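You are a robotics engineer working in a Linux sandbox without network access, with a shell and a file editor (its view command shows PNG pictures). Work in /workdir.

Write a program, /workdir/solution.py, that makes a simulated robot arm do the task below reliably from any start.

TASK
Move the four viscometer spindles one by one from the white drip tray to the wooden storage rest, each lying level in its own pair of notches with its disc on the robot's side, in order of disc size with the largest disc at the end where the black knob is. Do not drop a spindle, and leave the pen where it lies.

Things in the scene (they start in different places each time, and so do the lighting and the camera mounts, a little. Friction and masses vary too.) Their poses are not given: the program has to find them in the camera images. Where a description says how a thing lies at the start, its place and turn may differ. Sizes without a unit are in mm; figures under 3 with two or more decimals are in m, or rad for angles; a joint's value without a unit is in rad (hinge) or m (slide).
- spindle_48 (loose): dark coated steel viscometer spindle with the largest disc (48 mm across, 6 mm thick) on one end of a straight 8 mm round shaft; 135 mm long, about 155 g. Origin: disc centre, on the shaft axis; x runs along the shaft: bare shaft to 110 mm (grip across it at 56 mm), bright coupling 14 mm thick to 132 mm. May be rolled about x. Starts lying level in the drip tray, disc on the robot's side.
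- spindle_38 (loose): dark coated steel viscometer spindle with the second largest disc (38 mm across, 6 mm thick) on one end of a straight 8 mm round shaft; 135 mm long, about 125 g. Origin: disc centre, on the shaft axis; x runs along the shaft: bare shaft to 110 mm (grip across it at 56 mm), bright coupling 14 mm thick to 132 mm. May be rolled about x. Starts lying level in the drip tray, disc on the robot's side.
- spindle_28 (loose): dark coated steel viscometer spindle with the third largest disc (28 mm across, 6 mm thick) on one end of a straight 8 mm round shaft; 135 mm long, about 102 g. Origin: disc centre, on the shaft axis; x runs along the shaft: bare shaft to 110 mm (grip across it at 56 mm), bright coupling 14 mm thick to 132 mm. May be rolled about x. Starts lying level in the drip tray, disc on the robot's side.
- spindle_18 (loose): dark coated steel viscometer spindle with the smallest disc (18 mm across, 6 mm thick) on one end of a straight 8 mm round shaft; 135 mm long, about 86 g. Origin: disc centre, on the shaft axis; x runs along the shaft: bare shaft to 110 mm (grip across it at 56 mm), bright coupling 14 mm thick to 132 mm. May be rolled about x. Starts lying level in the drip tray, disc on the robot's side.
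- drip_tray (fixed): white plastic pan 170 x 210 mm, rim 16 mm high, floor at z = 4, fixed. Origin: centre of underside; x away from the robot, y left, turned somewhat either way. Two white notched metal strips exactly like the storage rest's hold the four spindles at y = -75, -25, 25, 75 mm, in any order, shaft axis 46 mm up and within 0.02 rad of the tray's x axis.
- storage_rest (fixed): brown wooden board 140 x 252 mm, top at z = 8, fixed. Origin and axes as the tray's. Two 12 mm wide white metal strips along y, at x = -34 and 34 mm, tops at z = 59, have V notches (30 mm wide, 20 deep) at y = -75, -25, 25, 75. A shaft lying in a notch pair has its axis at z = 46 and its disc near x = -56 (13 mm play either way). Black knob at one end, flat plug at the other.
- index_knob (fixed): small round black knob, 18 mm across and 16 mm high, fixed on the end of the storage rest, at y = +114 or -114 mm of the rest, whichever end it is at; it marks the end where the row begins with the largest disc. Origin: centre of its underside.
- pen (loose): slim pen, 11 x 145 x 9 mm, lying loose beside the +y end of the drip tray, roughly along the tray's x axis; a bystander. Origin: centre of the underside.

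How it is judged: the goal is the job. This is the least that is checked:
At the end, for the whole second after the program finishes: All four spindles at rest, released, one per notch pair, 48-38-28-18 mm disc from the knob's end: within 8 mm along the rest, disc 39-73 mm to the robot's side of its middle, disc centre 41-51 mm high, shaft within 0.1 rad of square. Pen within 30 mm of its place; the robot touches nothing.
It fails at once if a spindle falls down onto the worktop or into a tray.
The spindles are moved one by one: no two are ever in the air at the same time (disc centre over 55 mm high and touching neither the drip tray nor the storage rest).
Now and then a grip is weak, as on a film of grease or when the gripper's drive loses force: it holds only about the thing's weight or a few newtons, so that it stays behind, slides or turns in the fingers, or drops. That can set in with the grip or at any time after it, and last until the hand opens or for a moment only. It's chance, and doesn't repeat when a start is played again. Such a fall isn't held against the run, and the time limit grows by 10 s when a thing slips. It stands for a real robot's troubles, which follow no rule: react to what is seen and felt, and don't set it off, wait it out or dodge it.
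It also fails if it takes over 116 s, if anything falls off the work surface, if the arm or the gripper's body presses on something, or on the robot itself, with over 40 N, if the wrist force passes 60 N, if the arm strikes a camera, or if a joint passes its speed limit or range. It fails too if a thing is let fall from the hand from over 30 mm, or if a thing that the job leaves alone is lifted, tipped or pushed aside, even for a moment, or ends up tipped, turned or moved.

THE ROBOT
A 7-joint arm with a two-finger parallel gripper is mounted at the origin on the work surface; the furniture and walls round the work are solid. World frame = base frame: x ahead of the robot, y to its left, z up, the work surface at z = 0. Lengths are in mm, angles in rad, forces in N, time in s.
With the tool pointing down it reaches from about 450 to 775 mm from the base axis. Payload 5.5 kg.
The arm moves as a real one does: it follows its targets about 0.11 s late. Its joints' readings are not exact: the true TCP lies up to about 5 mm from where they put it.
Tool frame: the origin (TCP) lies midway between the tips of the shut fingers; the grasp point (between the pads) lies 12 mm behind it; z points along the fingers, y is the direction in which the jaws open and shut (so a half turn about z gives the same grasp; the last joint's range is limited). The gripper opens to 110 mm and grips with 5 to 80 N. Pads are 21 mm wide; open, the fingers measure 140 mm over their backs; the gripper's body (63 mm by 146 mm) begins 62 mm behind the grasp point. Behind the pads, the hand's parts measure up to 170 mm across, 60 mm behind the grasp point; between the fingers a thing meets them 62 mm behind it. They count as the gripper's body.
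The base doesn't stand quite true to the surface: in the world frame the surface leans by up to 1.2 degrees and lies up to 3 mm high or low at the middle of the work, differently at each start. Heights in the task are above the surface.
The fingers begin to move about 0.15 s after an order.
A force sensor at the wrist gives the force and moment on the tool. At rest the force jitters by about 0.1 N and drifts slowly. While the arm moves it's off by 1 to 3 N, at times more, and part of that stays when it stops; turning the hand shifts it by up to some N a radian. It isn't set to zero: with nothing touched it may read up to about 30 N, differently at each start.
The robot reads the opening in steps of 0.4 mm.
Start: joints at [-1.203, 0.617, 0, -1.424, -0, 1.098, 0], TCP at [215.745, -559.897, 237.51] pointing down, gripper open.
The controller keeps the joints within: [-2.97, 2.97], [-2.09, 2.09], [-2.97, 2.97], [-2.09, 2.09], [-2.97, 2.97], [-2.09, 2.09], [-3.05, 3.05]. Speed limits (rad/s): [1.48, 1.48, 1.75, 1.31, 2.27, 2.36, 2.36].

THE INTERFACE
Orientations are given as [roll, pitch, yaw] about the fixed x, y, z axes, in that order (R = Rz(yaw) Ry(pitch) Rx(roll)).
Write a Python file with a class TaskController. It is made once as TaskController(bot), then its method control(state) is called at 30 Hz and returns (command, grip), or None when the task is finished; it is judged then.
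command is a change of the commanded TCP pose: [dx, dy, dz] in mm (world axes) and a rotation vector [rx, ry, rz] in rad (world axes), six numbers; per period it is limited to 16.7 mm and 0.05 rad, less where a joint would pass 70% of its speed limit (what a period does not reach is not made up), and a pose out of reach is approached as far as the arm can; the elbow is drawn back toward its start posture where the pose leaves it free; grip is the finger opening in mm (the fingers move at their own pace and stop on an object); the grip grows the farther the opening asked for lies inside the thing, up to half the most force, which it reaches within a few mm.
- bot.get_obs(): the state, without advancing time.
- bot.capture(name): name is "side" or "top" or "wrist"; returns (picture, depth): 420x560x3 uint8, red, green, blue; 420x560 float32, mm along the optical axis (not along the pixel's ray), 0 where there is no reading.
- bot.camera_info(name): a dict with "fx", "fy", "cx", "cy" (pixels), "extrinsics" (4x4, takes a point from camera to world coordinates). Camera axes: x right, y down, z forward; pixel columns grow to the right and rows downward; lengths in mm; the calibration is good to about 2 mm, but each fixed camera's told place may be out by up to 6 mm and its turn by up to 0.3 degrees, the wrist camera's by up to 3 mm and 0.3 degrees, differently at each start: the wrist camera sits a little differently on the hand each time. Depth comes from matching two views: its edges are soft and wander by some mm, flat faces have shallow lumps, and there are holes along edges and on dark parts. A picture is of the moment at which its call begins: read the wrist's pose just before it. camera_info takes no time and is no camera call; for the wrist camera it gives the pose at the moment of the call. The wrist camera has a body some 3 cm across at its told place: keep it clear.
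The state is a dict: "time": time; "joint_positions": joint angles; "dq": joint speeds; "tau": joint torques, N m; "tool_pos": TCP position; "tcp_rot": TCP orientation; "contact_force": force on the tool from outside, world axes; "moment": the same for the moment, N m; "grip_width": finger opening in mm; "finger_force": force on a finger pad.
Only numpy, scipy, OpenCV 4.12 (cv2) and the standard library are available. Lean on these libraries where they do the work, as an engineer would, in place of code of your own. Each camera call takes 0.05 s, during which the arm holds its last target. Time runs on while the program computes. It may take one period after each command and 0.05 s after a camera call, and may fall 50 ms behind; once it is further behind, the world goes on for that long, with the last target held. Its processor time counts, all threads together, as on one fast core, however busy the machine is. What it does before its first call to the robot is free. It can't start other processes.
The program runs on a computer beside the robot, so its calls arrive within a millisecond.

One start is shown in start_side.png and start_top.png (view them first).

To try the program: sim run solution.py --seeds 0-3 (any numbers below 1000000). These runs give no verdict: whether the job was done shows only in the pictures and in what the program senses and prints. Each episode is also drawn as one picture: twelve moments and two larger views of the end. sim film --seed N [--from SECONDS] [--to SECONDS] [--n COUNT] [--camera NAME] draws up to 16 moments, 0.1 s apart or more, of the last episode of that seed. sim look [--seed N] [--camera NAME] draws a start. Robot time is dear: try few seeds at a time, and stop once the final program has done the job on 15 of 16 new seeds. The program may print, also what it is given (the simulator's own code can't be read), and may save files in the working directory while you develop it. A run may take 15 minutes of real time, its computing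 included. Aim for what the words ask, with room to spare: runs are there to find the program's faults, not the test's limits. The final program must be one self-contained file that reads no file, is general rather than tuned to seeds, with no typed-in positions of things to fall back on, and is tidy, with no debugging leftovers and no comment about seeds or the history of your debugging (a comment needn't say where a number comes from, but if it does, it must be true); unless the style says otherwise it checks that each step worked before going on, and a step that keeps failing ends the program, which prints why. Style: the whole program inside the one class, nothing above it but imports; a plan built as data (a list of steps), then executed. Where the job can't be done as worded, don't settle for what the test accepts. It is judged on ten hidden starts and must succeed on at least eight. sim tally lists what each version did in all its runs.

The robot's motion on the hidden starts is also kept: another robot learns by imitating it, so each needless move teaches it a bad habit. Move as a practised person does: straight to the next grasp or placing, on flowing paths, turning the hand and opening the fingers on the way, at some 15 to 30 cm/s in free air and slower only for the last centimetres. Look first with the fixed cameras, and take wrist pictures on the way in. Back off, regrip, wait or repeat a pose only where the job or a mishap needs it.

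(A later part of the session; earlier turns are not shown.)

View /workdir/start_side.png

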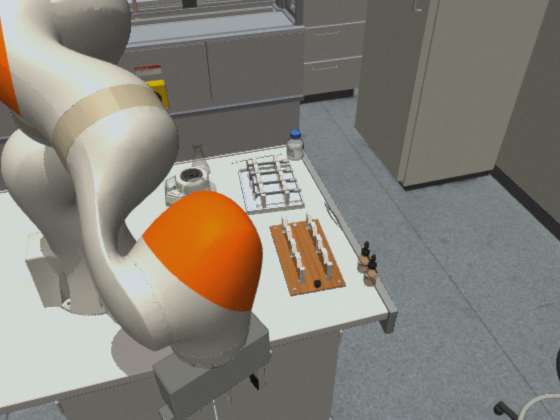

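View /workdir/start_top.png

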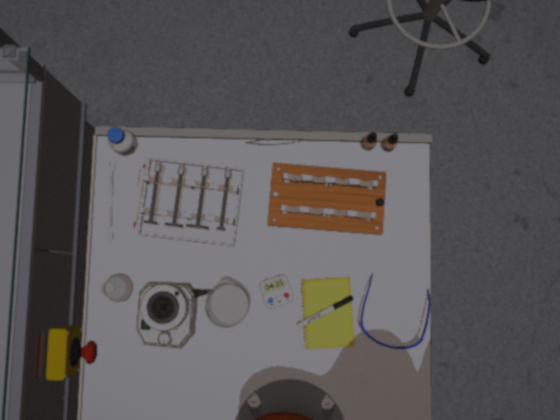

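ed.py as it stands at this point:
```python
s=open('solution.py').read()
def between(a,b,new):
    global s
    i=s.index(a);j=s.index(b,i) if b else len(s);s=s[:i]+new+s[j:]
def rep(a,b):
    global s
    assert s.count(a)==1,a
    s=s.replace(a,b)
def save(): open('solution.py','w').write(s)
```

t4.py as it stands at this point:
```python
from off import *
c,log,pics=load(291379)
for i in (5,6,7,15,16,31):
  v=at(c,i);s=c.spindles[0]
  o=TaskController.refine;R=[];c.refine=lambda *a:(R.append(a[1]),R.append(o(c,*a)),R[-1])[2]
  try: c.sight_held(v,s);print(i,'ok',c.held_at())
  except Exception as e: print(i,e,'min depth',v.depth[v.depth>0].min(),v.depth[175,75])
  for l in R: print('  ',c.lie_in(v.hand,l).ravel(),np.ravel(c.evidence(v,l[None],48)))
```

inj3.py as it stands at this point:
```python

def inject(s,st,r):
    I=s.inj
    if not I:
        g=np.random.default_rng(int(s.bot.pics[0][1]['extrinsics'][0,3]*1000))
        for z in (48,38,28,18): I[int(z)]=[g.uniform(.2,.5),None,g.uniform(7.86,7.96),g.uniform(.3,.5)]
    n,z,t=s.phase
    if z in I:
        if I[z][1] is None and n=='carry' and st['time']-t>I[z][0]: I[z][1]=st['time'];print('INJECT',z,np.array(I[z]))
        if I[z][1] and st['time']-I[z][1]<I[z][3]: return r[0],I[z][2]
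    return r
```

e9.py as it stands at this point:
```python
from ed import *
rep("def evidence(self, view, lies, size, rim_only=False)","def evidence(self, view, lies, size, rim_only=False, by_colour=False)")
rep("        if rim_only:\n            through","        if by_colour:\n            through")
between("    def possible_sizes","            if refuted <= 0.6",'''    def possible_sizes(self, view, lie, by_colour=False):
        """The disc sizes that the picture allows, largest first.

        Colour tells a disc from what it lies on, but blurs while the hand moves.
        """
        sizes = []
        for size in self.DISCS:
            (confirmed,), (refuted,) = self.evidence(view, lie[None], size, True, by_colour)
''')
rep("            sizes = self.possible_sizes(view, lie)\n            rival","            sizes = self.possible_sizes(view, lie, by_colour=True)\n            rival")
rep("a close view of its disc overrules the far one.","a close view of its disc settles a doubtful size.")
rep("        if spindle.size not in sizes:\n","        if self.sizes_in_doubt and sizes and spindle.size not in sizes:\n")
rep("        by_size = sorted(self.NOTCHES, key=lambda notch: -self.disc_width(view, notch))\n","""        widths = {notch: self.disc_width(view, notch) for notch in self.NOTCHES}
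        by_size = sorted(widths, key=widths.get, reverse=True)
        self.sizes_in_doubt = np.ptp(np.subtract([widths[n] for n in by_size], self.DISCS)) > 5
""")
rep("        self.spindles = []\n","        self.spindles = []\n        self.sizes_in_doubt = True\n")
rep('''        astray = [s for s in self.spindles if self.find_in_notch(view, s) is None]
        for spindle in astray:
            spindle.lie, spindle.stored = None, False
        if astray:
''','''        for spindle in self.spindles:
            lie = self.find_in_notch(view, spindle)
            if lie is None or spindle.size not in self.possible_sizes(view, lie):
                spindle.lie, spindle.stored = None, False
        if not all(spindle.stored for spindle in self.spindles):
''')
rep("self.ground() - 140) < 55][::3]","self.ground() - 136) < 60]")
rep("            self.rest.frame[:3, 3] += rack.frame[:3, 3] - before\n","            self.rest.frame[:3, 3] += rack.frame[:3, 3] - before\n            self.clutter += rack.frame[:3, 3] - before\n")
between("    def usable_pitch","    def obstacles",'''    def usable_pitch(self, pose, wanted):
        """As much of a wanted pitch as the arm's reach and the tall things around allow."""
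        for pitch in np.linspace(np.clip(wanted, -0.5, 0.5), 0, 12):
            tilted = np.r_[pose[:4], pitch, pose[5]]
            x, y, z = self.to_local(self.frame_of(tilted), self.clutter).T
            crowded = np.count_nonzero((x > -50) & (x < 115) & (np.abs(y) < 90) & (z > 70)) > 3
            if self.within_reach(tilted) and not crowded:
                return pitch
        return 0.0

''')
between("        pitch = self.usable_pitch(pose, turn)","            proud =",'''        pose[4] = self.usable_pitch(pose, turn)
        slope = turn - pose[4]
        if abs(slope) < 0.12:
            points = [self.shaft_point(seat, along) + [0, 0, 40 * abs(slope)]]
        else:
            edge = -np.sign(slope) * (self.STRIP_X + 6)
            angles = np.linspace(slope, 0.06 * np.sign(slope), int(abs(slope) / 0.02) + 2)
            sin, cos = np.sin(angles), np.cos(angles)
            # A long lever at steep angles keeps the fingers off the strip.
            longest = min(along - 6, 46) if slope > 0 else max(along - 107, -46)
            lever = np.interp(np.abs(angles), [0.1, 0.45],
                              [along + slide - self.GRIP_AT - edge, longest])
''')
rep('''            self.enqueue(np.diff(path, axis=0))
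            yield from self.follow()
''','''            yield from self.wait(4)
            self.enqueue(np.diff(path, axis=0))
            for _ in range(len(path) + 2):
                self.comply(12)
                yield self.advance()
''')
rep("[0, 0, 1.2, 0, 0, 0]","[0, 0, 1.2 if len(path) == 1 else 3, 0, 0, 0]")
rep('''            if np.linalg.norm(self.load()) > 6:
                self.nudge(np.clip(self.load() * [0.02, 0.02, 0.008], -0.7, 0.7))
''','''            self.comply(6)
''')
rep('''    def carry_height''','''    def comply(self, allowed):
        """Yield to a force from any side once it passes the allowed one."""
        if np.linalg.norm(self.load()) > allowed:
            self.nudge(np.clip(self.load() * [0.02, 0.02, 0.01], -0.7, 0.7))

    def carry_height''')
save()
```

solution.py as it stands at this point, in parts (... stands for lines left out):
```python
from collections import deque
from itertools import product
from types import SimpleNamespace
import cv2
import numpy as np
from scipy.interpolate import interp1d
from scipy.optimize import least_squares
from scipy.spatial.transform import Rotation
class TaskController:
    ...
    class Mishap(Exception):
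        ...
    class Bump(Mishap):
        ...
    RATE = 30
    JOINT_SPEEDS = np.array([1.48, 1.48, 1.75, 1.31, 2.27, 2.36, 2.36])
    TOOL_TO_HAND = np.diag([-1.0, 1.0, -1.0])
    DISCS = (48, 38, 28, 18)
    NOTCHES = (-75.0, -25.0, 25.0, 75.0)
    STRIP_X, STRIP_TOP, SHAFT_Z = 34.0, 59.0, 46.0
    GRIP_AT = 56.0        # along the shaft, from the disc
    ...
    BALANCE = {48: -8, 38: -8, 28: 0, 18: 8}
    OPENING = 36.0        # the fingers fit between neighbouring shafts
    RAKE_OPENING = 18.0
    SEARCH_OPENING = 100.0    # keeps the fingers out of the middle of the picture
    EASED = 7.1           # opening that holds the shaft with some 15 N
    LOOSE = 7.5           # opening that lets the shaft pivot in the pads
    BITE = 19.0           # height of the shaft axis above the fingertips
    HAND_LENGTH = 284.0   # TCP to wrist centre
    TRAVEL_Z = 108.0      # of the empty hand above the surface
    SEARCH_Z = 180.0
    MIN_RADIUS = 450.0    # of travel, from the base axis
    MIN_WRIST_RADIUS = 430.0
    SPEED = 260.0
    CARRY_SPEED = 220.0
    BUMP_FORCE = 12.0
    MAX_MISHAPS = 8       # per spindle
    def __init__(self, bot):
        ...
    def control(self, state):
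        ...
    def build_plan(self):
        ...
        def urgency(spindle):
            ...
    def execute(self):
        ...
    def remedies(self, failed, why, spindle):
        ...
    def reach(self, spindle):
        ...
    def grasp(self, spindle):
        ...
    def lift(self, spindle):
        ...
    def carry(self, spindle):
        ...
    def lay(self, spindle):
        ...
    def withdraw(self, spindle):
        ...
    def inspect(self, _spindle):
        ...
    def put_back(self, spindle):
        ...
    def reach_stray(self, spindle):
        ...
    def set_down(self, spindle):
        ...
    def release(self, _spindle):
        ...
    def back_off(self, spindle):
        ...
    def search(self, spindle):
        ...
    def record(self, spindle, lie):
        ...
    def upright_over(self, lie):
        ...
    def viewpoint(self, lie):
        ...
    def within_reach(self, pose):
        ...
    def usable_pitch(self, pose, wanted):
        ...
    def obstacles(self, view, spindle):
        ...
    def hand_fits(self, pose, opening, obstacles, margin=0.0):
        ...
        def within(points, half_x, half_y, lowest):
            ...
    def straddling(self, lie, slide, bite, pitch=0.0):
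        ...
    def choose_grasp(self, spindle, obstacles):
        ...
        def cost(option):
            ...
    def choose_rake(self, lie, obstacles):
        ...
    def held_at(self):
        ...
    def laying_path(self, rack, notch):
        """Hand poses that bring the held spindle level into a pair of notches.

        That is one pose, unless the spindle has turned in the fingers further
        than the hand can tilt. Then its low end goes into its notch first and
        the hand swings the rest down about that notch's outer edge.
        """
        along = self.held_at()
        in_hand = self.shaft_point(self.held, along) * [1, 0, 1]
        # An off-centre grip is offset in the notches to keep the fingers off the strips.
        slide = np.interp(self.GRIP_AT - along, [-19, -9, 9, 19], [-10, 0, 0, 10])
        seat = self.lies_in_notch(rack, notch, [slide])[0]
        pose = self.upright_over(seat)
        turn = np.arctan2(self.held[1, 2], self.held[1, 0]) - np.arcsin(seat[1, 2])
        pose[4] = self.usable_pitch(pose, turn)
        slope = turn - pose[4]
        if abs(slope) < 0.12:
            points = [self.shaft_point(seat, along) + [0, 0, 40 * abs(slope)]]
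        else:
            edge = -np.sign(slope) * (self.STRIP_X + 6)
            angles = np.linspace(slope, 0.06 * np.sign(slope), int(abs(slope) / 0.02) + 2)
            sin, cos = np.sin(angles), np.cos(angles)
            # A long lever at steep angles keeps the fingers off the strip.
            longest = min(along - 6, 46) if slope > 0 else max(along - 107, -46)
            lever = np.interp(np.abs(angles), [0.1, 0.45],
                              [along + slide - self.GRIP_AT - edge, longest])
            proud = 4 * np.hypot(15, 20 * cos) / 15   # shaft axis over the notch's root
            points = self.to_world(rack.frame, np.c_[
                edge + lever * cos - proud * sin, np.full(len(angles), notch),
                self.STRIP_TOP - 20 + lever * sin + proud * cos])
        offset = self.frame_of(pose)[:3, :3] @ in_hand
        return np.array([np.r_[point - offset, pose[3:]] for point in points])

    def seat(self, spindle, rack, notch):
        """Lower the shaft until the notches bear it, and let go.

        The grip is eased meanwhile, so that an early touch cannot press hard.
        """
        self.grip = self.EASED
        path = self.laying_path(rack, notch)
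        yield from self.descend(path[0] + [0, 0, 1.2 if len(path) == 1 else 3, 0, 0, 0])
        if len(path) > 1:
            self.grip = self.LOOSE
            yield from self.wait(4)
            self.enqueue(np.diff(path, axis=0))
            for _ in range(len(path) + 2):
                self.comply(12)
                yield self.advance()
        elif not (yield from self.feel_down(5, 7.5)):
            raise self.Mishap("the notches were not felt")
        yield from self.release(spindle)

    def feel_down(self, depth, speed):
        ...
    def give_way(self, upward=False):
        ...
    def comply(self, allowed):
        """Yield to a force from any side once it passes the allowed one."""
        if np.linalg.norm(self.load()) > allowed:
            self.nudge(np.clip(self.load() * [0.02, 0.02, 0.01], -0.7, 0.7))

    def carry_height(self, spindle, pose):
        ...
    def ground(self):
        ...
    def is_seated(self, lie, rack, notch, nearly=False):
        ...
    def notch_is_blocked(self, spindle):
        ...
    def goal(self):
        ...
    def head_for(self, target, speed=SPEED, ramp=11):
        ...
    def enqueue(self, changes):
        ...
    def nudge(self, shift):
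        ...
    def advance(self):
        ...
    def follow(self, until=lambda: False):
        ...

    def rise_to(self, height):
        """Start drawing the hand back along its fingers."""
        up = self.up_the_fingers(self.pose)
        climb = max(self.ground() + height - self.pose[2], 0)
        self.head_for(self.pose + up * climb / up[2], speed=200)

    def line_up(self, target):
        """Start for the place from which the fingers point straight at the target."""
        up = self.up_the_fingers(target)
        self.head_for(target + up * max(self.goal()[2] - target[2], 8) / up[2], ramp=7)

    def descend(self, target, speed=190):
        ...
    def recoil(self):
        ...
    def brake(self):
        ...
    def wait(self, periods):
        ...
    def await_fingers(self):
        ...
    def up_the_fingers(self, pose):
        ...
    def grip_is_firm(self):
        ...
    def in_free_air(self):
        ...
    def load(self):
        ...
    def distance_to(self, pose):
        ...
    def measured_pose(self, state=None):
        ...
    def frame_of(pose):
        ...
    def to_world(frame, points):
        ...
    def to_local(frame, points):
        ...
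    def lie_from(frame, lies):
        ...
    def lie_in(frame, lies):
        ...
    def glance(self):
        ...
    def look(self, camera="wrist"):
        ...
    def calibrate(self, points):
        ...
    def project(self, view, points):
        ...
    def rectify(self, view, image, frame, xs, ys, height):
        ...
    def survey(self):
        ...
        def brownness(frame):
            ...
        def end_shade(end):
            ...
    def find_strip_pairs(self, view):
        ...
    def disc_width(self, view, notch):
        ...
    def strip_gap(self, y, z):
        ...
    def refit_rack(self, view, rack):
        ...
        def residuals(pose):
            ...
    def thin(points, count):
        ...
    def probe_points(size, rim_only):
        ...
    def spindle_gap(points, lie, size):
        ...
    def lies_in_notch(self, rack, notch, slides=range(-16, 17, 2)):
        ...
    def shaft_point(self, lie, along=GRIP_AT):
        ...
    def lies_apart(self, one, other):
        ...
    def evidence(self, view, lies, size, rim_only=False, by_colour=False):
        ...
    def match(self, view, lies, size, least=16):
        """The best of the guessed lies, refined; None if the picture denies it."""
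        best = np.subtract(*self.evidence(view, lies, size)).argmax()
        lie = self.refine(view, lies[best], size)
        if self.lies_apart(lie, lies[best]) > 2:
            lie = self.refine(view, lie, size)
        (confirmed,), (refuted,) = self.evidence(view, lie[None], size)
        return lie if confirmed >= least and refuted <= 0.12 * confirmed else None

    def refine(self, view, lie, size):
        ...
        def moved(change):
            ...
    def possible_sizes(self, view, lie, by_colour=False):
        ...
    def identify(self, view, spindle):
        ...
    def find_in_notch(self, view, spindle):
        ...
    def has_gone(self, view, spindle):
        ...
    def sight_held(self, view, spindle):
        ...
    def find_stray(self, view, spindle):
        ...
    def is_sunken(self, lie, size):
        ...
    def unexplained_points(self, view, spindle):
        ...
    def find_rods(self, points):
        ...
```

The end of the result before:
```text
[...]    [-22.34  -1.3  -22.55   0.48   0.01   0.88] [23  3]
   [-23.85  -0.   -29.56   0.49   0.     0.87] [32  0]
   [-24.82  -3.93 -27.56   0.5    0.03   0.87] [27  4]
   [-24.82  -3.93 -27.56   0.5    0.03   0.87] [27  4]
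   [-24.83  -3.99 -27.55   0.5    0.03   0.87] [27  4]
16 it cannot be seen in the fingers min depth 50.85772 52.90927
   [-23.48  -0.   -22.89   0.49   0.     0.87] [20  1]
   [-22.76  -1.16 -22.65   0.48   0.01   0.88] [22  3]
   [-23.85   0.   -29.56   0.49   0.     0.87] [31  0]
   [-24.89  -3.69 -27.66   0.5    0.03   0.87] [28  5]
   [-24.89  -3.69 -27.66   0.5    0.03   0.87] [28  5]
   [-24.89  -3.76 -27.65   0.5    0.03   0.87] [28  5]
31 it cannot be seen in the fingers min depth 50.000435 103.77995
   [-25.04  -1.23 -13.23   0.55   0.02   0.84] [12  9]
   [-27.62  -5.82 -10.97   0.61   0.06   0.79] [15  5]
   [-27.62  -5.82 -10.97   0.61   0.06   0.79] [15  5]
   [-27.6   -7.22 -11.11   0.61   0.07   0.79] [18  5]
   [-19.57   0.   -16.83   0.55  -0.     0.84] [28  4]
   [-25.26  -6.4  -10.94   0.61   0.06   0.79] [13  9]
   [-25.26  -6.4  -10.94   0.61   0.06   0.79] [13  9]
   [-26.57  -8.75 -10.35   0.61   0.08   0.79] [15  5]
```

```bash
cd /workdir; cat > e11.py <<'E'
from ed import *
rep('''        (confirmed,), (refuted,) = self.evidence(view, lie[None], size)
        return lie if confirmed >= least and refuted <= 0.12 * confirmed else None
''','''        for candidate in (lie, lies[best]):   # a fit can wander on an end-on view
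            (confirmed,), (refuted,) = self.evidence(view, candidate[None], size)
            if confirmed >= least and refuted <= 0.12 * confirmed:
                return candidate
        return None
''')
save()
E
python3 e11.py; python3 t4.py | grep -v "^ "; rm d/r_*; sed -i 's/for z in (48,38,28,18): I/for z in (48,38): I/' inj3.py; cat solution.py dev_tail.py inj3.py > dev.py && sim run dev.py --seeds 13-15;  grep -h -B3 -A3 PIVOT d/r_*.txt | cut -c1-120; grep -h sizes d/r_*txt
```

```bash
cd /workdir; sed -n 1,345p solution.py
```

```text
5 ok 45.49295379610914
6 ok 45.492953796109134
7 ok 45.492953796109106
15 ok 42.790537466188546
16 ok 42.79053746618856
31 it cannot be seen in the fingers min depth 50.000435 103.77995
seed 13: ran (33.94 s, 0.09 s of it while the program computed)
  peaks (forces smoothed over 0.04 s; joint_speed as a share of its limit): {'wrist_N': 14.16, 'joint_speed': 0.6}
  printed:
    INJECT 48 [0.36 4.54 7.92 0.37]
    4.8 s, carry, 48 mm spindle: the grip has gone weak.
    INJECT 38 [ 0.21 14.31  7.91  0.37]
    14.5 s, carry, 38 mm spindle: the grip has gone weak.
    All four spindles lie in the storage rest.
    d/r_343834
seed 14: ran (14.83 s, 0.08 s of it while the program computed)
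  peaks (forces smoothed over 0.04 s; joint_speed as a share of its limit): {'wrist_N': 26.64, 'joint_speed': 0.57}
  printed:
    INJECT 48 [0.29 4.1  7.87 0.48]
    4.8 s, carry, 48 mm spindle: the hand met something.
    9.6 s, lay, 48 mm spindle: the hand met something.
    10.2 s, lay, 48 mm spindle: the hand met something.
    10.7 s, lay, 48 mm spindle: the hand met something.
    11.2 s, lay, 48 mm spindle: the hand met something.
    11.7 s, lay, 48 mm spindle: the hand met something.
    12.2 s, lay, 48 mm spindle: the hand met something.
    12.8 s, lay, 48 mm spindle: the hand met something.
    13.3 s, lay, 48 mm spindle: the hand met something.
    Stopping: the 48 mm spindle keeps failing: the hand met something.
    d/r_291379
seed 15: ran (39.1 s, 0.08 s of it while the program computed)
  peaks (forces smoothed over 0.04 s; joint_speed as a share of its limit): {'wrist_N': 5.36, 'joint_speed': 0.52}
  printed:
    INJECT 48 [0.35 5.43 7.94 0.37]
    5.7 s, carry, 48 mm spindle: the grip has gone weak.
    INJECT 38 [ 0.42 18.63  7.9   0.38]
    18.8 s, carry, 38 mm spindle: the grip has gone weak.
    All four spindles lie in the storage rest.
    d/r_302820
seed 13 drawn, picture: /workdir/pics/film_35_13.png
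seed 14 drawn, picture: /workdir/pics/film_35_14.png
seed 15 drawn, picture: /workdir/pics/film_35_15.png
3 run
6.40 == lift 48
6.47 pic 5 match 1 hand 48 [31  0] [-22.81  -0.51 -26.38] [47.86  0.01 87.81]
6.47 == carry 48
6.47 PIVOT 30 [475.49 220.21 133.38   0.     0.5    0.06] [476.01 220.07  31.75   0.     0.5    0.06]
6.98 pic 6 match 1 hand 48 [28  3] [-23.73  -3.67 -25.78] [48.76  2.67 87.27]
7.50 pic 7 match none 1
7.50 pic 7 match 4554 hand 48 [31  2] [-31.66   0.   -20.65] [54.87 -0.   83.6 ]
--
8.67 pic 9 match 1 hand 48 [31  2] [-23.89  -1.35 -25.81] [48.73  0.67 87.32]
8.75 rack 8.0 [2.1  1.49 1.3 ] [ 0.15 -0.22  0.78]
8.75 == lay 48
8.75 PIVOT 29 [477.5  221.63  49.8    0.     0.5    0.07] [477.71 221.49  32.48   0.     0.5    0.07]
9.82 pic 10 match 1 hand 48 [19  0] [-23.89  -1.35 -25.81] [48.73  0.67 87.32]
9.82 == lay 48
9.82 PIVOT 29 [477.5  221.63  49.8    0.     0.5    0.07] [477.71 221.49  32.48   0.     0.5    0.07]
10.43 pic 11 match 1 hand 48 [18  0] [-23.89  -1.35 -25.81] [48.73  0.67 87.32]
10.43 == lay 48
10.43 PIVOT 29 [477.5  221.63  49.8    0.     0.5    0.07] [477.71 221.49  32.48   0.     0.5    0.07]
10.98 pic 12 match 1 hand 48 [17  0] [-23.89  -1.35 -25.81] [48.73  0.67 87.32]
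10.98 == lay 48
10.98 PIVOT 29 [477.5  221.63  49.8    0.     0.5    0.07] [477.71 221.49  32.48   0.     0.5    0.07]
11.50 pic 13 match 1 hand 48 [21  0] [-23.89  -1.35 -25.81] [48.73  0.67 87.32]
11.50 == lay 48
11.50 PIVOT 29 [477.5  221.63  49.8    0.     0.5    0.07] [477.71 221.49  32.48   0.     0.5    0.07]
11.98 pic 14 match 1 hand 48 [19  1] [-23.89  -1.35 -25.81] [48.73  0.67 87.32]
11.98 == lay 48
11.98 PIVOT 29 [477.5  221.63  49.8    0.     0.5    0.07] [477.71 221.49  32.48   0.     0.5    0.07]
12.50 pic 15 match 1 hand 48 [16  1] [-23.89  -1.35 -25.81] [48.73  0.67 87.32]
12.50 == lay 48
12.50 PIVOT 29 [477.5  221.63  49.8    0.     0.5    0.07] [477.71 221.49  32.48   0.     0.5    0.07]
13.02 pic 16 match 1 hand 48 [27  0] [-23.89  -1.35 -25.81] [48.73  0.67 87.32]
13.02 == lay 48
13.02 PIVOT 29 [477.5  221.63  49.8    0.     0.5    0.07] [477.71 221.49  32.48   0.     0.5    0.07]
--
5.16 == lift 48
5.28 pic 5 match 1 hand 48 [29  1] [-31.1   -3.01 -27.38] [66.19  2.87 74.9 ]
5.28 == carry 48
5.28 PIVOT 19 [524.67 253.66 132.8    0.     0.5   -0.18] [521.73 254.22  39.43   0.     0.5   -0.18]
5.79 pic 6 match 1 hand 48 [26  0] [-31.66   0.1  -26.89] [66.68  0.29 74.52]
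6.31 pic 7 match 1 hand 48 [26  0] [-31.74   0.79 -26.84] [66.78 -0.35 74.43]
6.83 pic 8 match 1 hand 48 [26  0] [-31.33  -0.19 -27.18] [66.42  0.51 74.75]
7.14 pic 9 match 1 hand 48 [28  0] [-31.37  -0.61 -27.07] [66.52  0.89 74.66]
7.22 rack 8.0 [2.49 2.38 1.27] [-0.27  0.    1.83]
7.22 == lay 48
7.22 PIVOT 19 [526.17 255.77  52.     0.     0.5   -0.16] [523.24 256.24  40.32   0.     0.5   -0.16]
9.29 == withdraw 48
9.69 pic 10 match 17 8.0 48 [44  0] [-56.79  75.17  45.97] [100.     0.08   0.03]
9.69 == reach 38
2.08 sizes 48 [48]
3.32 sizes 48 [48]
16.52 sizes 38 [38]
24.98 sizes 28 [28, 18]
31.72 sizes 18 [18]
2.46 sizes 48 [48]
11.89 sizes 38 [38]
20.98 sizes 28 [28, 18]
27.36 sizes 18 [18]
```

```text
from collections import deque
from itertools import product
from types import SimpleNamespace

import cv2
import numpy as np
from scipy.interpolate import interp1d
from scipy.optimize import least_squares
from scipy.spatial.transform import Rotation


class TaskController:
    """Moves four viscometer spindles from the drip tray to the storage rest.

    The top camera finds the two racks, the knob and the order of the discs.
    From that a plan is built, a list of (step, spindle), and executed. Steps
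    are generators that yield one command per period; wrist pictures taken on
    the way aim and check them. A step that goes wrong raises Mishap, and the
    plan is built anew from what is then seen.

    Frames are 4x4 matrices, lengths mm. The hand frame sits at the TCP, with
    x toward the wrist camera, y along the jaws and z up the fingers; a hand
    pose is [x, y, z, roll, pitch, yaw] of that frame. A spindle's "lie" is
    the 2x3 array (disc centre, unit vector toward the coupling).
    """

    class Mishap(Exception):
        """A step did not have the effect it should."""

    class Bump(Mishap):
        """The hand, or what it holds, ran into something."""

    RATE = 30
    JOINT_SPEEDS = np.array([1.48, 1.48, 1.75, 1.31, 2.27, 2.36, 2.36])
    TOOL_TO_HAND = np.diag([-1.0, 1.0, -1.0])

    DISCS = (48, 38, 28, 18)
    NOTCHES = (-75.0, -25.0, 25.0, 75.0)
    STRIP_X, STRIP_TOP, SHAFT_Z = 34.0, 59.0, 46.0
    GRIP_AT = 56.0        # along the shaft, from the disc
    # The pads span GRIP_AT, but sit this far toward each spindle's balance point.
    BALANCE = {48: -8, 38: -8, 28: 0, 18: 8}

    OPENING = 36.0        # the fingers fit between neighbouring shafts
    RAKE_OPENING = 18.0
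    SEARCH_OPENING = 100.0    # keeps the fingers out of the middle of the picture
    EASED = 7.1           # opening that holds the shaft with some 15 N
    LOOSE = 7.5           # opening that lets the shaft pivot in the pads
    BITE = 19.0           # height of the shaft axis above the fingertips
    HAND_LENGTH = 284.0   # TCP to wrist centre
    TRAVEL_Z = 108.0      # of the empty hand above the surface
    SEARCH_Z = 180.0
    MIN_RADIUS = 450.0    # of travel, from the base axis
    MIN_WRIST_RADIUS = 430.0
    SPEED = 260.0
    CARRY_SPEED = 220.0
    BUMP_FORCE = 12.0
    MAX_MISHAPS = 8       # per spindle

    def __init__(self, bot):
        self.bot = bot
        self.rng = np.random.default_rng(0)
        self.state = None
        self.pose = None                  # commanded hand pose
        self.queue = np.zeros((0, 6))     # its changes in the coming periods
        self.strained = False             # a fast joint may have cut a command short
        self.grip = self.OPENING
        self.forces = deque(maxlen=25)    # recent readings in free air
        self.camera_shift = None
        self.tray = self.rest = None
        self.clutter = None               # points of the tall things around
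        self.notch_for = {}
        self.spindles = []
        self.sizes_in_doubt = True
        self.held = None                  # lie of the held spindle, hand frame
        self.done = False
        self.program = self.execute()

    def control(self, state):
        self.state = state
        if not self.forces or self.in_free_air():
            self.forces.append(state["contact_force"])
        self.strained |= bool(np.any(np.abs(state["dq"]) > 0.56 * self.JOINT_SPEEDS))
        if self.pose is None:
            self.pose = self.measured_pose()
        return next(self.program, None)

    # ------------------------------------------------------------------ plan

    def build_plan(self):
        """Steps for all spindles still to move: strays first, then by size."""
        def urgency(spindle):
            if spindle.notch is not None:
                return 2, -spindle.size
            if spindle.mishaps > self.MAX_MISHAPS / 2:
                return 3, 0               # the others may be what hems it in
            return int(self.notch_is_blocked(spindle)), -self.shaft_point(spindle.lie)[2]

        todo = sorted((s for s in self.spindles if not s.stored), key=urgency)
        plan = []
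        for spindle in todo:
            reach = self.reach_stray if spindle.notch is None else self.reach
            steps = (reach, self.grasp, self.lift, self.carry, self.lay, self.withdraw)
            plan += [(step, spindle) for step in steps]
        return plan + [(self.inspect, self.spindles[-1])]

    def execute(self):
        try:
            self.survey()
        except self.Mishap as why:
            print(f"Stopping: {why}.")
            return
        plan = []
        while not self.done:
            plan = plan or self.build_plan()
            step, spindle = plan.pop(0)
            try:
                yield from step(spindle)
            except self.Mishap as why:
                print(f"{self.state['time']:.1f} s, {step.__name__}, "
                      f"{spindle.size} mm spindle: {why}.")
                yield from self.brake()
                spindle.mishaps += 1
                if spindle.mishaps > self.MAX_MISHAPS:
                    print(f"Stopping: the {spindle.size} mm spindle keeps failing: {why}.")
                    return
                plan = [(remedy, spindle) for remedy in self.remedies(step, why, spindle)]
        print("All four spindles lie in the storage rest.")

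    def remedies(self, failed, why, spindle):
        """The steps that lead on from a failed one."""
        if failed == self.grasp and spindle.notch is not None and spindle.mishaps % 2:
            return [self.release]
        if self.held is None or self.state["grip_width"] < 4:
            left_behind = failed == self.lift and spindle.notch is not None
            return [self.release] if left_behind else [self.release, self.search]
        view = self.look()
        try:
            self.sight_held(view, spindle)
        except self.Mishap:
            return [self.set_down, self.search]
        if abs(self.held_at() - self.GRIP_AT) > 26:
            return [self.set_down, self.search]
        lie = self.lie_from(view.hand, self.held)
        if self.is_seated(lie, self.rest, self.notch_for[spindle.size], nearly=True):
            return [self.release, self.withdraw]
        if failed == self.lay:
            return [self.lay, self.withdraw]
        if failed in (self.lift, self.put_back) and spindle.notch is not None:
            seated = self.is_seated(lie, self.tray, spindle.notch, nearly=True)
            return [self.release if seated else self.put_back]
        caught = isinstance(why, self.Bump) or np.linalg.norm(self.load()) > 8
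        return [self.back_off] * int(caught) + [self.lift, self.carry, self.lay, self.withdraw]

    # ----------------------------------------------------------------- steps

    def reach(self, spindle):
        """Fly to a spindle in the tray, sight it on the way in and straddle its shaft."""
        above = self.viewpoint(spindle.lie)
        astride = np.linalg.norm(self.pose[:2] - above[:2]) < 12
        self.grip = self.OPENING
        if not astride:
            self.head_for(above)
            yield from self.follow(until=lambda: self.distance_to(above) < 58)
        yield from self.await_fingers()
        view = yield from self.glance()
        if not astride:
            self.refit_rack(view, self.tray)
            yield self.advance()
        sizes = self.identify(view, spindle)
        if not astride and (spindle.size not in sizes or self.sizes_in_doubt and len(sizes) > 1):
            # A still picture from straight above overrules the top camera.
            yield from self.follow()
            view = self.look()
            sizes = self.identify(view, spindle)
            if sizes and spindle.size not in sizes:
                other = next(s for s in self.spindles if s.size == sizes[0])
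                other.size, spindle.size = spindle.size, other.size
        choice = self.choose_grasp(spindle, self.obstacles(view, spindle))
        if choice is None:
            raise self.Mishap("there is no room for the fingers beside it")
        target, self.grip = choice
        yield from self.descend(target)

    def grasp(self, spindle):
        """Close on the shaft, giving way sideways so that it is not wedged."""
        pace = 0.6 if spindle.notch is None else 1.5
        self.grip = min(self.grip, 15.0)
        firm = 0
        for _ in range(int(self.grip / pace) + 12):
            self.grip = max(self.grip - pace, 0.0)
            self.give_way(upward=True)
            yield self.advance()
            firm = firm + 1 if self.state["finger_force"] > 25 else 0
            if firm >= 2 and self.grip == 0:
                break
        if not 5 < self.state["grip_width"] < 10.5:
            raise self.Mishap("the fingers did not close on the shaft")
        if not firm:
            raise self.Mishap("the grip is weak")
        self.held = self.lie_in(self.frame_of(self.measured_pose()), spindle.lie) * [1, 0, 1]

    def lift(self, spindle):
        """Raise the spindle and see that it comes along."""
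        gripped, from_tray = self.held, spindle.notch is not None
        top = self.pose.copy()
        top[2] = max(self.carry_height(spindle, top), top[2] + 10)
        self.head_for(top, speed=170)
        yield from self.follow(until=lambda: self.state["tool_pos"][2] > top[2] - 48)
        self.sight_held((yield from self.glance()), spindle)
        if from_tray and (self.lies_apart(self.held, gripped) > 8 or not self.grip_is_firm()):
            raise self.Mishap("it is sliding in the fingers")
        spindle.notch = None

    def carry(self, spindle):
        """Fly to the spindle's notches, keeping an eye on it, and sight the rest."""
        if self.notch_is_blocked(spindle):
            raise self.Mishap("another spindle lies in its notches")
        above = self.laying_path(self.rest, self.notch_for[spindle.size])[0]
        above[2] = max(self.carry_height(spindle, above), self.goal()[2])
        self.head_for(above, speed=self.CARRY_SPEED)
        arriving = False
        while not arriving:
            due = len(self.queue) - 12
            arriving = due < 17
            yield from self.follow(until=lambda: len(self.queue) <= (10 if arriving else due))
            view = yield from self.glance()
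            self.sight_held(view, spindle)
            if self.carry_height(spindle, self.pose) > above[2] + 9:
                raise self.Mishap("it has sagged in the fingers")
        yield self.advance()
        self.refit_rack(view, self.rest)

    def lay(self, spindle):
        yield from self.seat(spindle, self.rest, self.notch_for[spindle.size])

    def withdraw(self, spindle):
        """Rise from the rest, seeing on the way that the spindles lie right."""
        start = self.pose[2]
        self.rise_to(self.TRAVEL_Z)
        yield from self.follow(until=lambda: self.state["tool_pos"][2] > start + 9)
        view = yield from self.glance()
        lie = self.find_in_notch(view, spindle)
        if lie is None:
            raise self.Mishap("it does not lie in its notches")
        spindle.lie, spindle.stored = lie, True

    def inspect(self, _spindle):
        """Draw back over the rest and see that the whole row lies right."""
        self.head_for(np.r_[self.to_world(self.rest.frame, [0, 0, self.SEARCH_Z - 30]),
                            0, 0, self.goal()[5]], speed=170)
        yield from self.follow()
        view = self.look()
        for spindle in self.spindles:
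            lie = self.find_in_notch(view, spindle)
            if lie is None or spindle.size not in self.possible_sizes(view, lie):
                spindle.lie, spindle.stored = None, False
        if not all(spindle.stored for spindle in self.spindles):
            raise self.Mishap("the row is not complete")
        self.done = True

    # ------------------------------------------------------ steps for mishaps

    def put_back(self, spindle):
        yield from self.seat(spindle, self.tray, spindle.notch)

    def reach_stray(self, spindle):
        """Straddle a fallen spindle, or roll it into the open if it is hemmed in."""
        self.head_for(self.viewpoint(spindle.lie))
        yield from self.follow()
        for _ in range(10):
            view = self.look()
            lie = self.match(view, spindle.lie[None], spindle.size, least=27)
            if lie is None:
                lie = self.find_stray(view, spindle)
            if lie is None:
                raise self.Mishap("it is not where it was last seen")
            rolling = self.lies_apart(lie, spindle.lie) > 3
            spindle.lie = lie
            if not rolling:
                break
            yield from self.wait(10)
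        obstacles = self.obstacles(view, spindle)
        choice, rake_end = self.choose_grasp(spindle, obstacles), None
        if choice is None:
            rake_start, rake_end = self.choose_rake(lie, obstacles)
            choice = rake_start, self.RAKE_OPENING
        target, self.grip = choice
        self.line_up(target)
        yield from self.await_fingers()
        yield from self.follow()
        yield from self.brake()
        yield from self.descend(target, speed=110)
        if rake_end is not None:
            self.head_for(rake_end, speed=25)
            yield from self.follow()
            raise self.Mishap("it had to be rolled clear first")

    def set_down(self, spindle):
        """Lower a badly held spindle until something bears it, and let go."""
        self.grip = self.EASED
        yield from self.feel_down(self.pose[2] - self.ground(), 25)
        yield from self.release(spindle)

    def release(self, _spindle):
        self.held = None
        clear = max(self.state["grip_width"] + 2, 12.0)
        if self.grip > 12:
            return
        self.grip = max(clear + 3, 20.0)
        for _ in range(self.RATE):
            yield self.advance()
            if self.state["grip_width"] > clear:
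                return
        raise self.Mishap("the fingers did not open")

    def back_off(self, spindle):
        """Ease a caught spindle away from what it presses on, or back the way it came."""
        away = self.load()[:2]
        if np.linalg.norm(away) < 6:
            away = self.shaft_point(spindle.lie)[:2] - self.pose[:2]
        away = 16 * away / max(np.linalg.norm(away), 6)
        self.head_for(self.pose + np.r_[away, 0, 0, 0, 0], speed=15, ramp=5)
        for _ in range(len(self.queue)):
            self.comply(6)
            yield self.advance()

    def search(self, spindle):
        """Look from above for a lost spindle and for any it has knocked."""
        self.rise_to(self.TRAVEL_Z + 15)
        yield from self.follow(until=lambda: self.pose[2] > self.ground() + 85)
        self.grip = self.SEARCH_OPENING
        yield from self.follow()
        yield from self.wait(int(max(self.grip - self.state["grip_width"], 0) / 7))
        middle = (self.tray.frame[:2, 3] + self.rest.frame[:2, 3]) / 2
        spots = [self.pose[:2], self.rest.frame[:2, 3], middle + [70, 0], self.tray.frame[:2, 3]]
        outlooks = [np.r_[spot, self.ground() + self.SEARCH_Z, 0, 0, 0] for spot in spots]
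        outlooks.append(np.r_[middle, self.ground() + self.SEARCH_Z, 0, 0.3, 0])
        spindle.lie = None
        for outlook in [self.pose] + outlooks:
            self.head_for(outlook, ramp=7)
            yield from self.follow()
            view = self.look()
            for other in self.spindles:
                if other.lie is not None and self.has_gone(view, other):
```

```bash
cd /workdir; cat > e12.py <<'E'
from ed import *
between("            points = self.to_world(rack.frame, np.c_[","        offset = self.frame_of(pose)",'''            swing = np.c_[edge + lever * cos - proud * sin, np.full(len(angles), notch),
                          self.STRIP_TOP - 20 + lever * sin + proud * cos]
            # Coming in from outside takes the disc's rim past the strip.
            side = slope + 0.25 * np.sign(slope)
            way_in = swing[0] + np.arange(32, 0, -1)[:, None] * [-np.sin(side), 0, np.cos(side)]
            points = self.to_world(rack.frame, np.r_[way_in, swing])
''')
rep("[0, 0, 1.2 if len(path) == 1 else 3, 0, 0, 0]","[0, 0, 1.2, 0, 0, 0]")
rep('''            self.grip = self.LOOSE
            yield from self.wait(4)
''','')
rep('''                self.comply(12)
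''','''                if np.linalg.norm(self.load()) > 4:
                    self.grip = self.LOOSE
                self.comply(12)
''')
rep("above[:2]) < 12","above[:2]) < 16")
rep('''        if not astride:
            self.head_for(above)
''','''        if not astride:
            yield from self.get_clear()
            self.head_for(above)
''')
rep('''        self.head_for(self.viewpoint(spindle.lie))
''','''        yield from self.get_clear()
        self.head_for(self.viewpoint(spindle.lie))
''')
rep('''    def line_up''','''    def get_clear(self):
        """Rise out of a rack, unless the hand is already on its way up."""
        if self.goal()[2] < self.ground() + self.TRAVEL_Z - 15:
            self.rise_to(self.TRAVEL_Z)
            yield from self.follow(until=lambda: len(self.queue) < 8)

    def line_up''')
rep("[0.02, 0.02, 0.01], -0.7, 0.7)","[0.025, 0.02, 0.025], -1, 1)")
save()
E
python3 e12.py; rm d/r_*; cat solution.py dev_tail.py inj3.py > dev.py && sim run dev.py --seeds 14;  grep -h -A3 PIVOT d/r_*.txt | cut -c1-120; sim run solution.py --seeds 100-105
```

```text
seed 14: ran (40.53 s, 0.27 s of it while the program computed)
  peaks (forces smoothed over 0.04 s; joint_speed as a share of its limit): {'wrist_N': 34.7, 'joint_speed': 0.56}
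  printed:
    INJECT 48 [0.29 4.17 7.87 0.48]
    4.9 s, carry, 48 mm spindle: the hand met something.
    INJECT 38 [ 0.29 16.1   7.93  0.49]
    16.8 s, carry, 38 mm spindle: it has sagged in the fingers.
    All four spindles lie in the storage rest.
    d/r_291379
seed 14 drawn, picture: /workdir/pics/film_36_14.png
1 run
6.50 PIVOT 61 [453.44 219.16 134.39   0.     0.5    0.06] [476.56 220.16  31.62   0.     0.5    0.06]
7.02 pic 6 match 1 hand 48 [32  2] [-21.48   2.7  -27.3 ] [46.63 -2.81 88.42]
7.53 pic 7 match 1 hand 48 [33  0] [-21.8    2.62 -27.3 ] [46.82 -2.72 88.32]
8.05 pic 8 match 1 hand 48 [31  0] [-24.9    1.73 -25.56] [49.36 -1.88 86.95]
--
8.78 PIVOT 61 [454.24 220.3   71.89   0.     0.5    0.07] [477.06 221.44  32.52   0.     0.5    0.07]
11.95 == withdraw 48
12.32 pic 10 match 17 8.0 48 [41  0] [-55.16  75.11  46.37] [100.     0.01  -0.3 ]
12.32 == reach 38
seed 100: ran (30.24 s, 0.09 s of it while the program computed)
  peaks (forces smoothed over 0.04 s; joint_speed as a share of its limit): {'wrist_N': 10.63, 'joint_speed': 0.42}
  printed:
    All four spindles lie in the storage rest.
seed 101: ran (32.54 s, 0.11 s of it while the program computed)
  peaks (forces smoothed over 0.04 s; joint_speed as a share of its limit): {'wrist_N': 19.82, 'joint_speed': 0.41}
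  printed:
    22.7 s, lift, 18 mm spindle: the grip has gone weak.
    All four spindles lie in the storage rest.
seed 102: ran (31.22 s, 0.11 s of it while the program computed)
  peaks (forces smoothed over 0.04 s; joint_speed as a share of its limit): {'wrist_N': 12.49, 'joint_speed': 0.38}
  printed:
    All four spindles lie in the storage rest.
seed 103: ran (29.62 s, 0.11 s of it while the program computed)
  peaks (forces smoothed over 0.04 s; joint_speed as a share of its limit): {'wrist_N': 13.23, 'joint_speed': 0.4}
  printed:
    All four spindles lie in the storage rest.
seed 104: ran (30.87 s, 0.1 s of it while the program computed)
  peaks (forces smoothed over 0.04 s; joint_speed as a share of its limit): {'wrist_N': 12.41, 'joint_speed': 0.38}
  printed:
    All four spindles lie in the storage rest.
seed 105: ran (32.2 s, 0.1 s of it while the program computed)
  peaks (forces smoothed over 0.04 s; joint_speed as a share of its limit): {'wrist_N': 13.57, 'joint_speed': 0.41}
  printed:
    All four spindles lie in the storage rest.
seed 100 drawn, picture: /workdir/pics/film_42_100.png
seed 101 drawn, picture: /workdir/pics/film_42_101.png
seed 102 drawn, picture: /workdir/pics/film_42_102.png
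seed 103 drawn, picture: /workdir/pics/film_42_103.png
seed 104 drawn, picture: /workdir/pics/film_42_104.png
seed 105 drawn, picture: /workdir/pics/film_42_105.png
6 run
```

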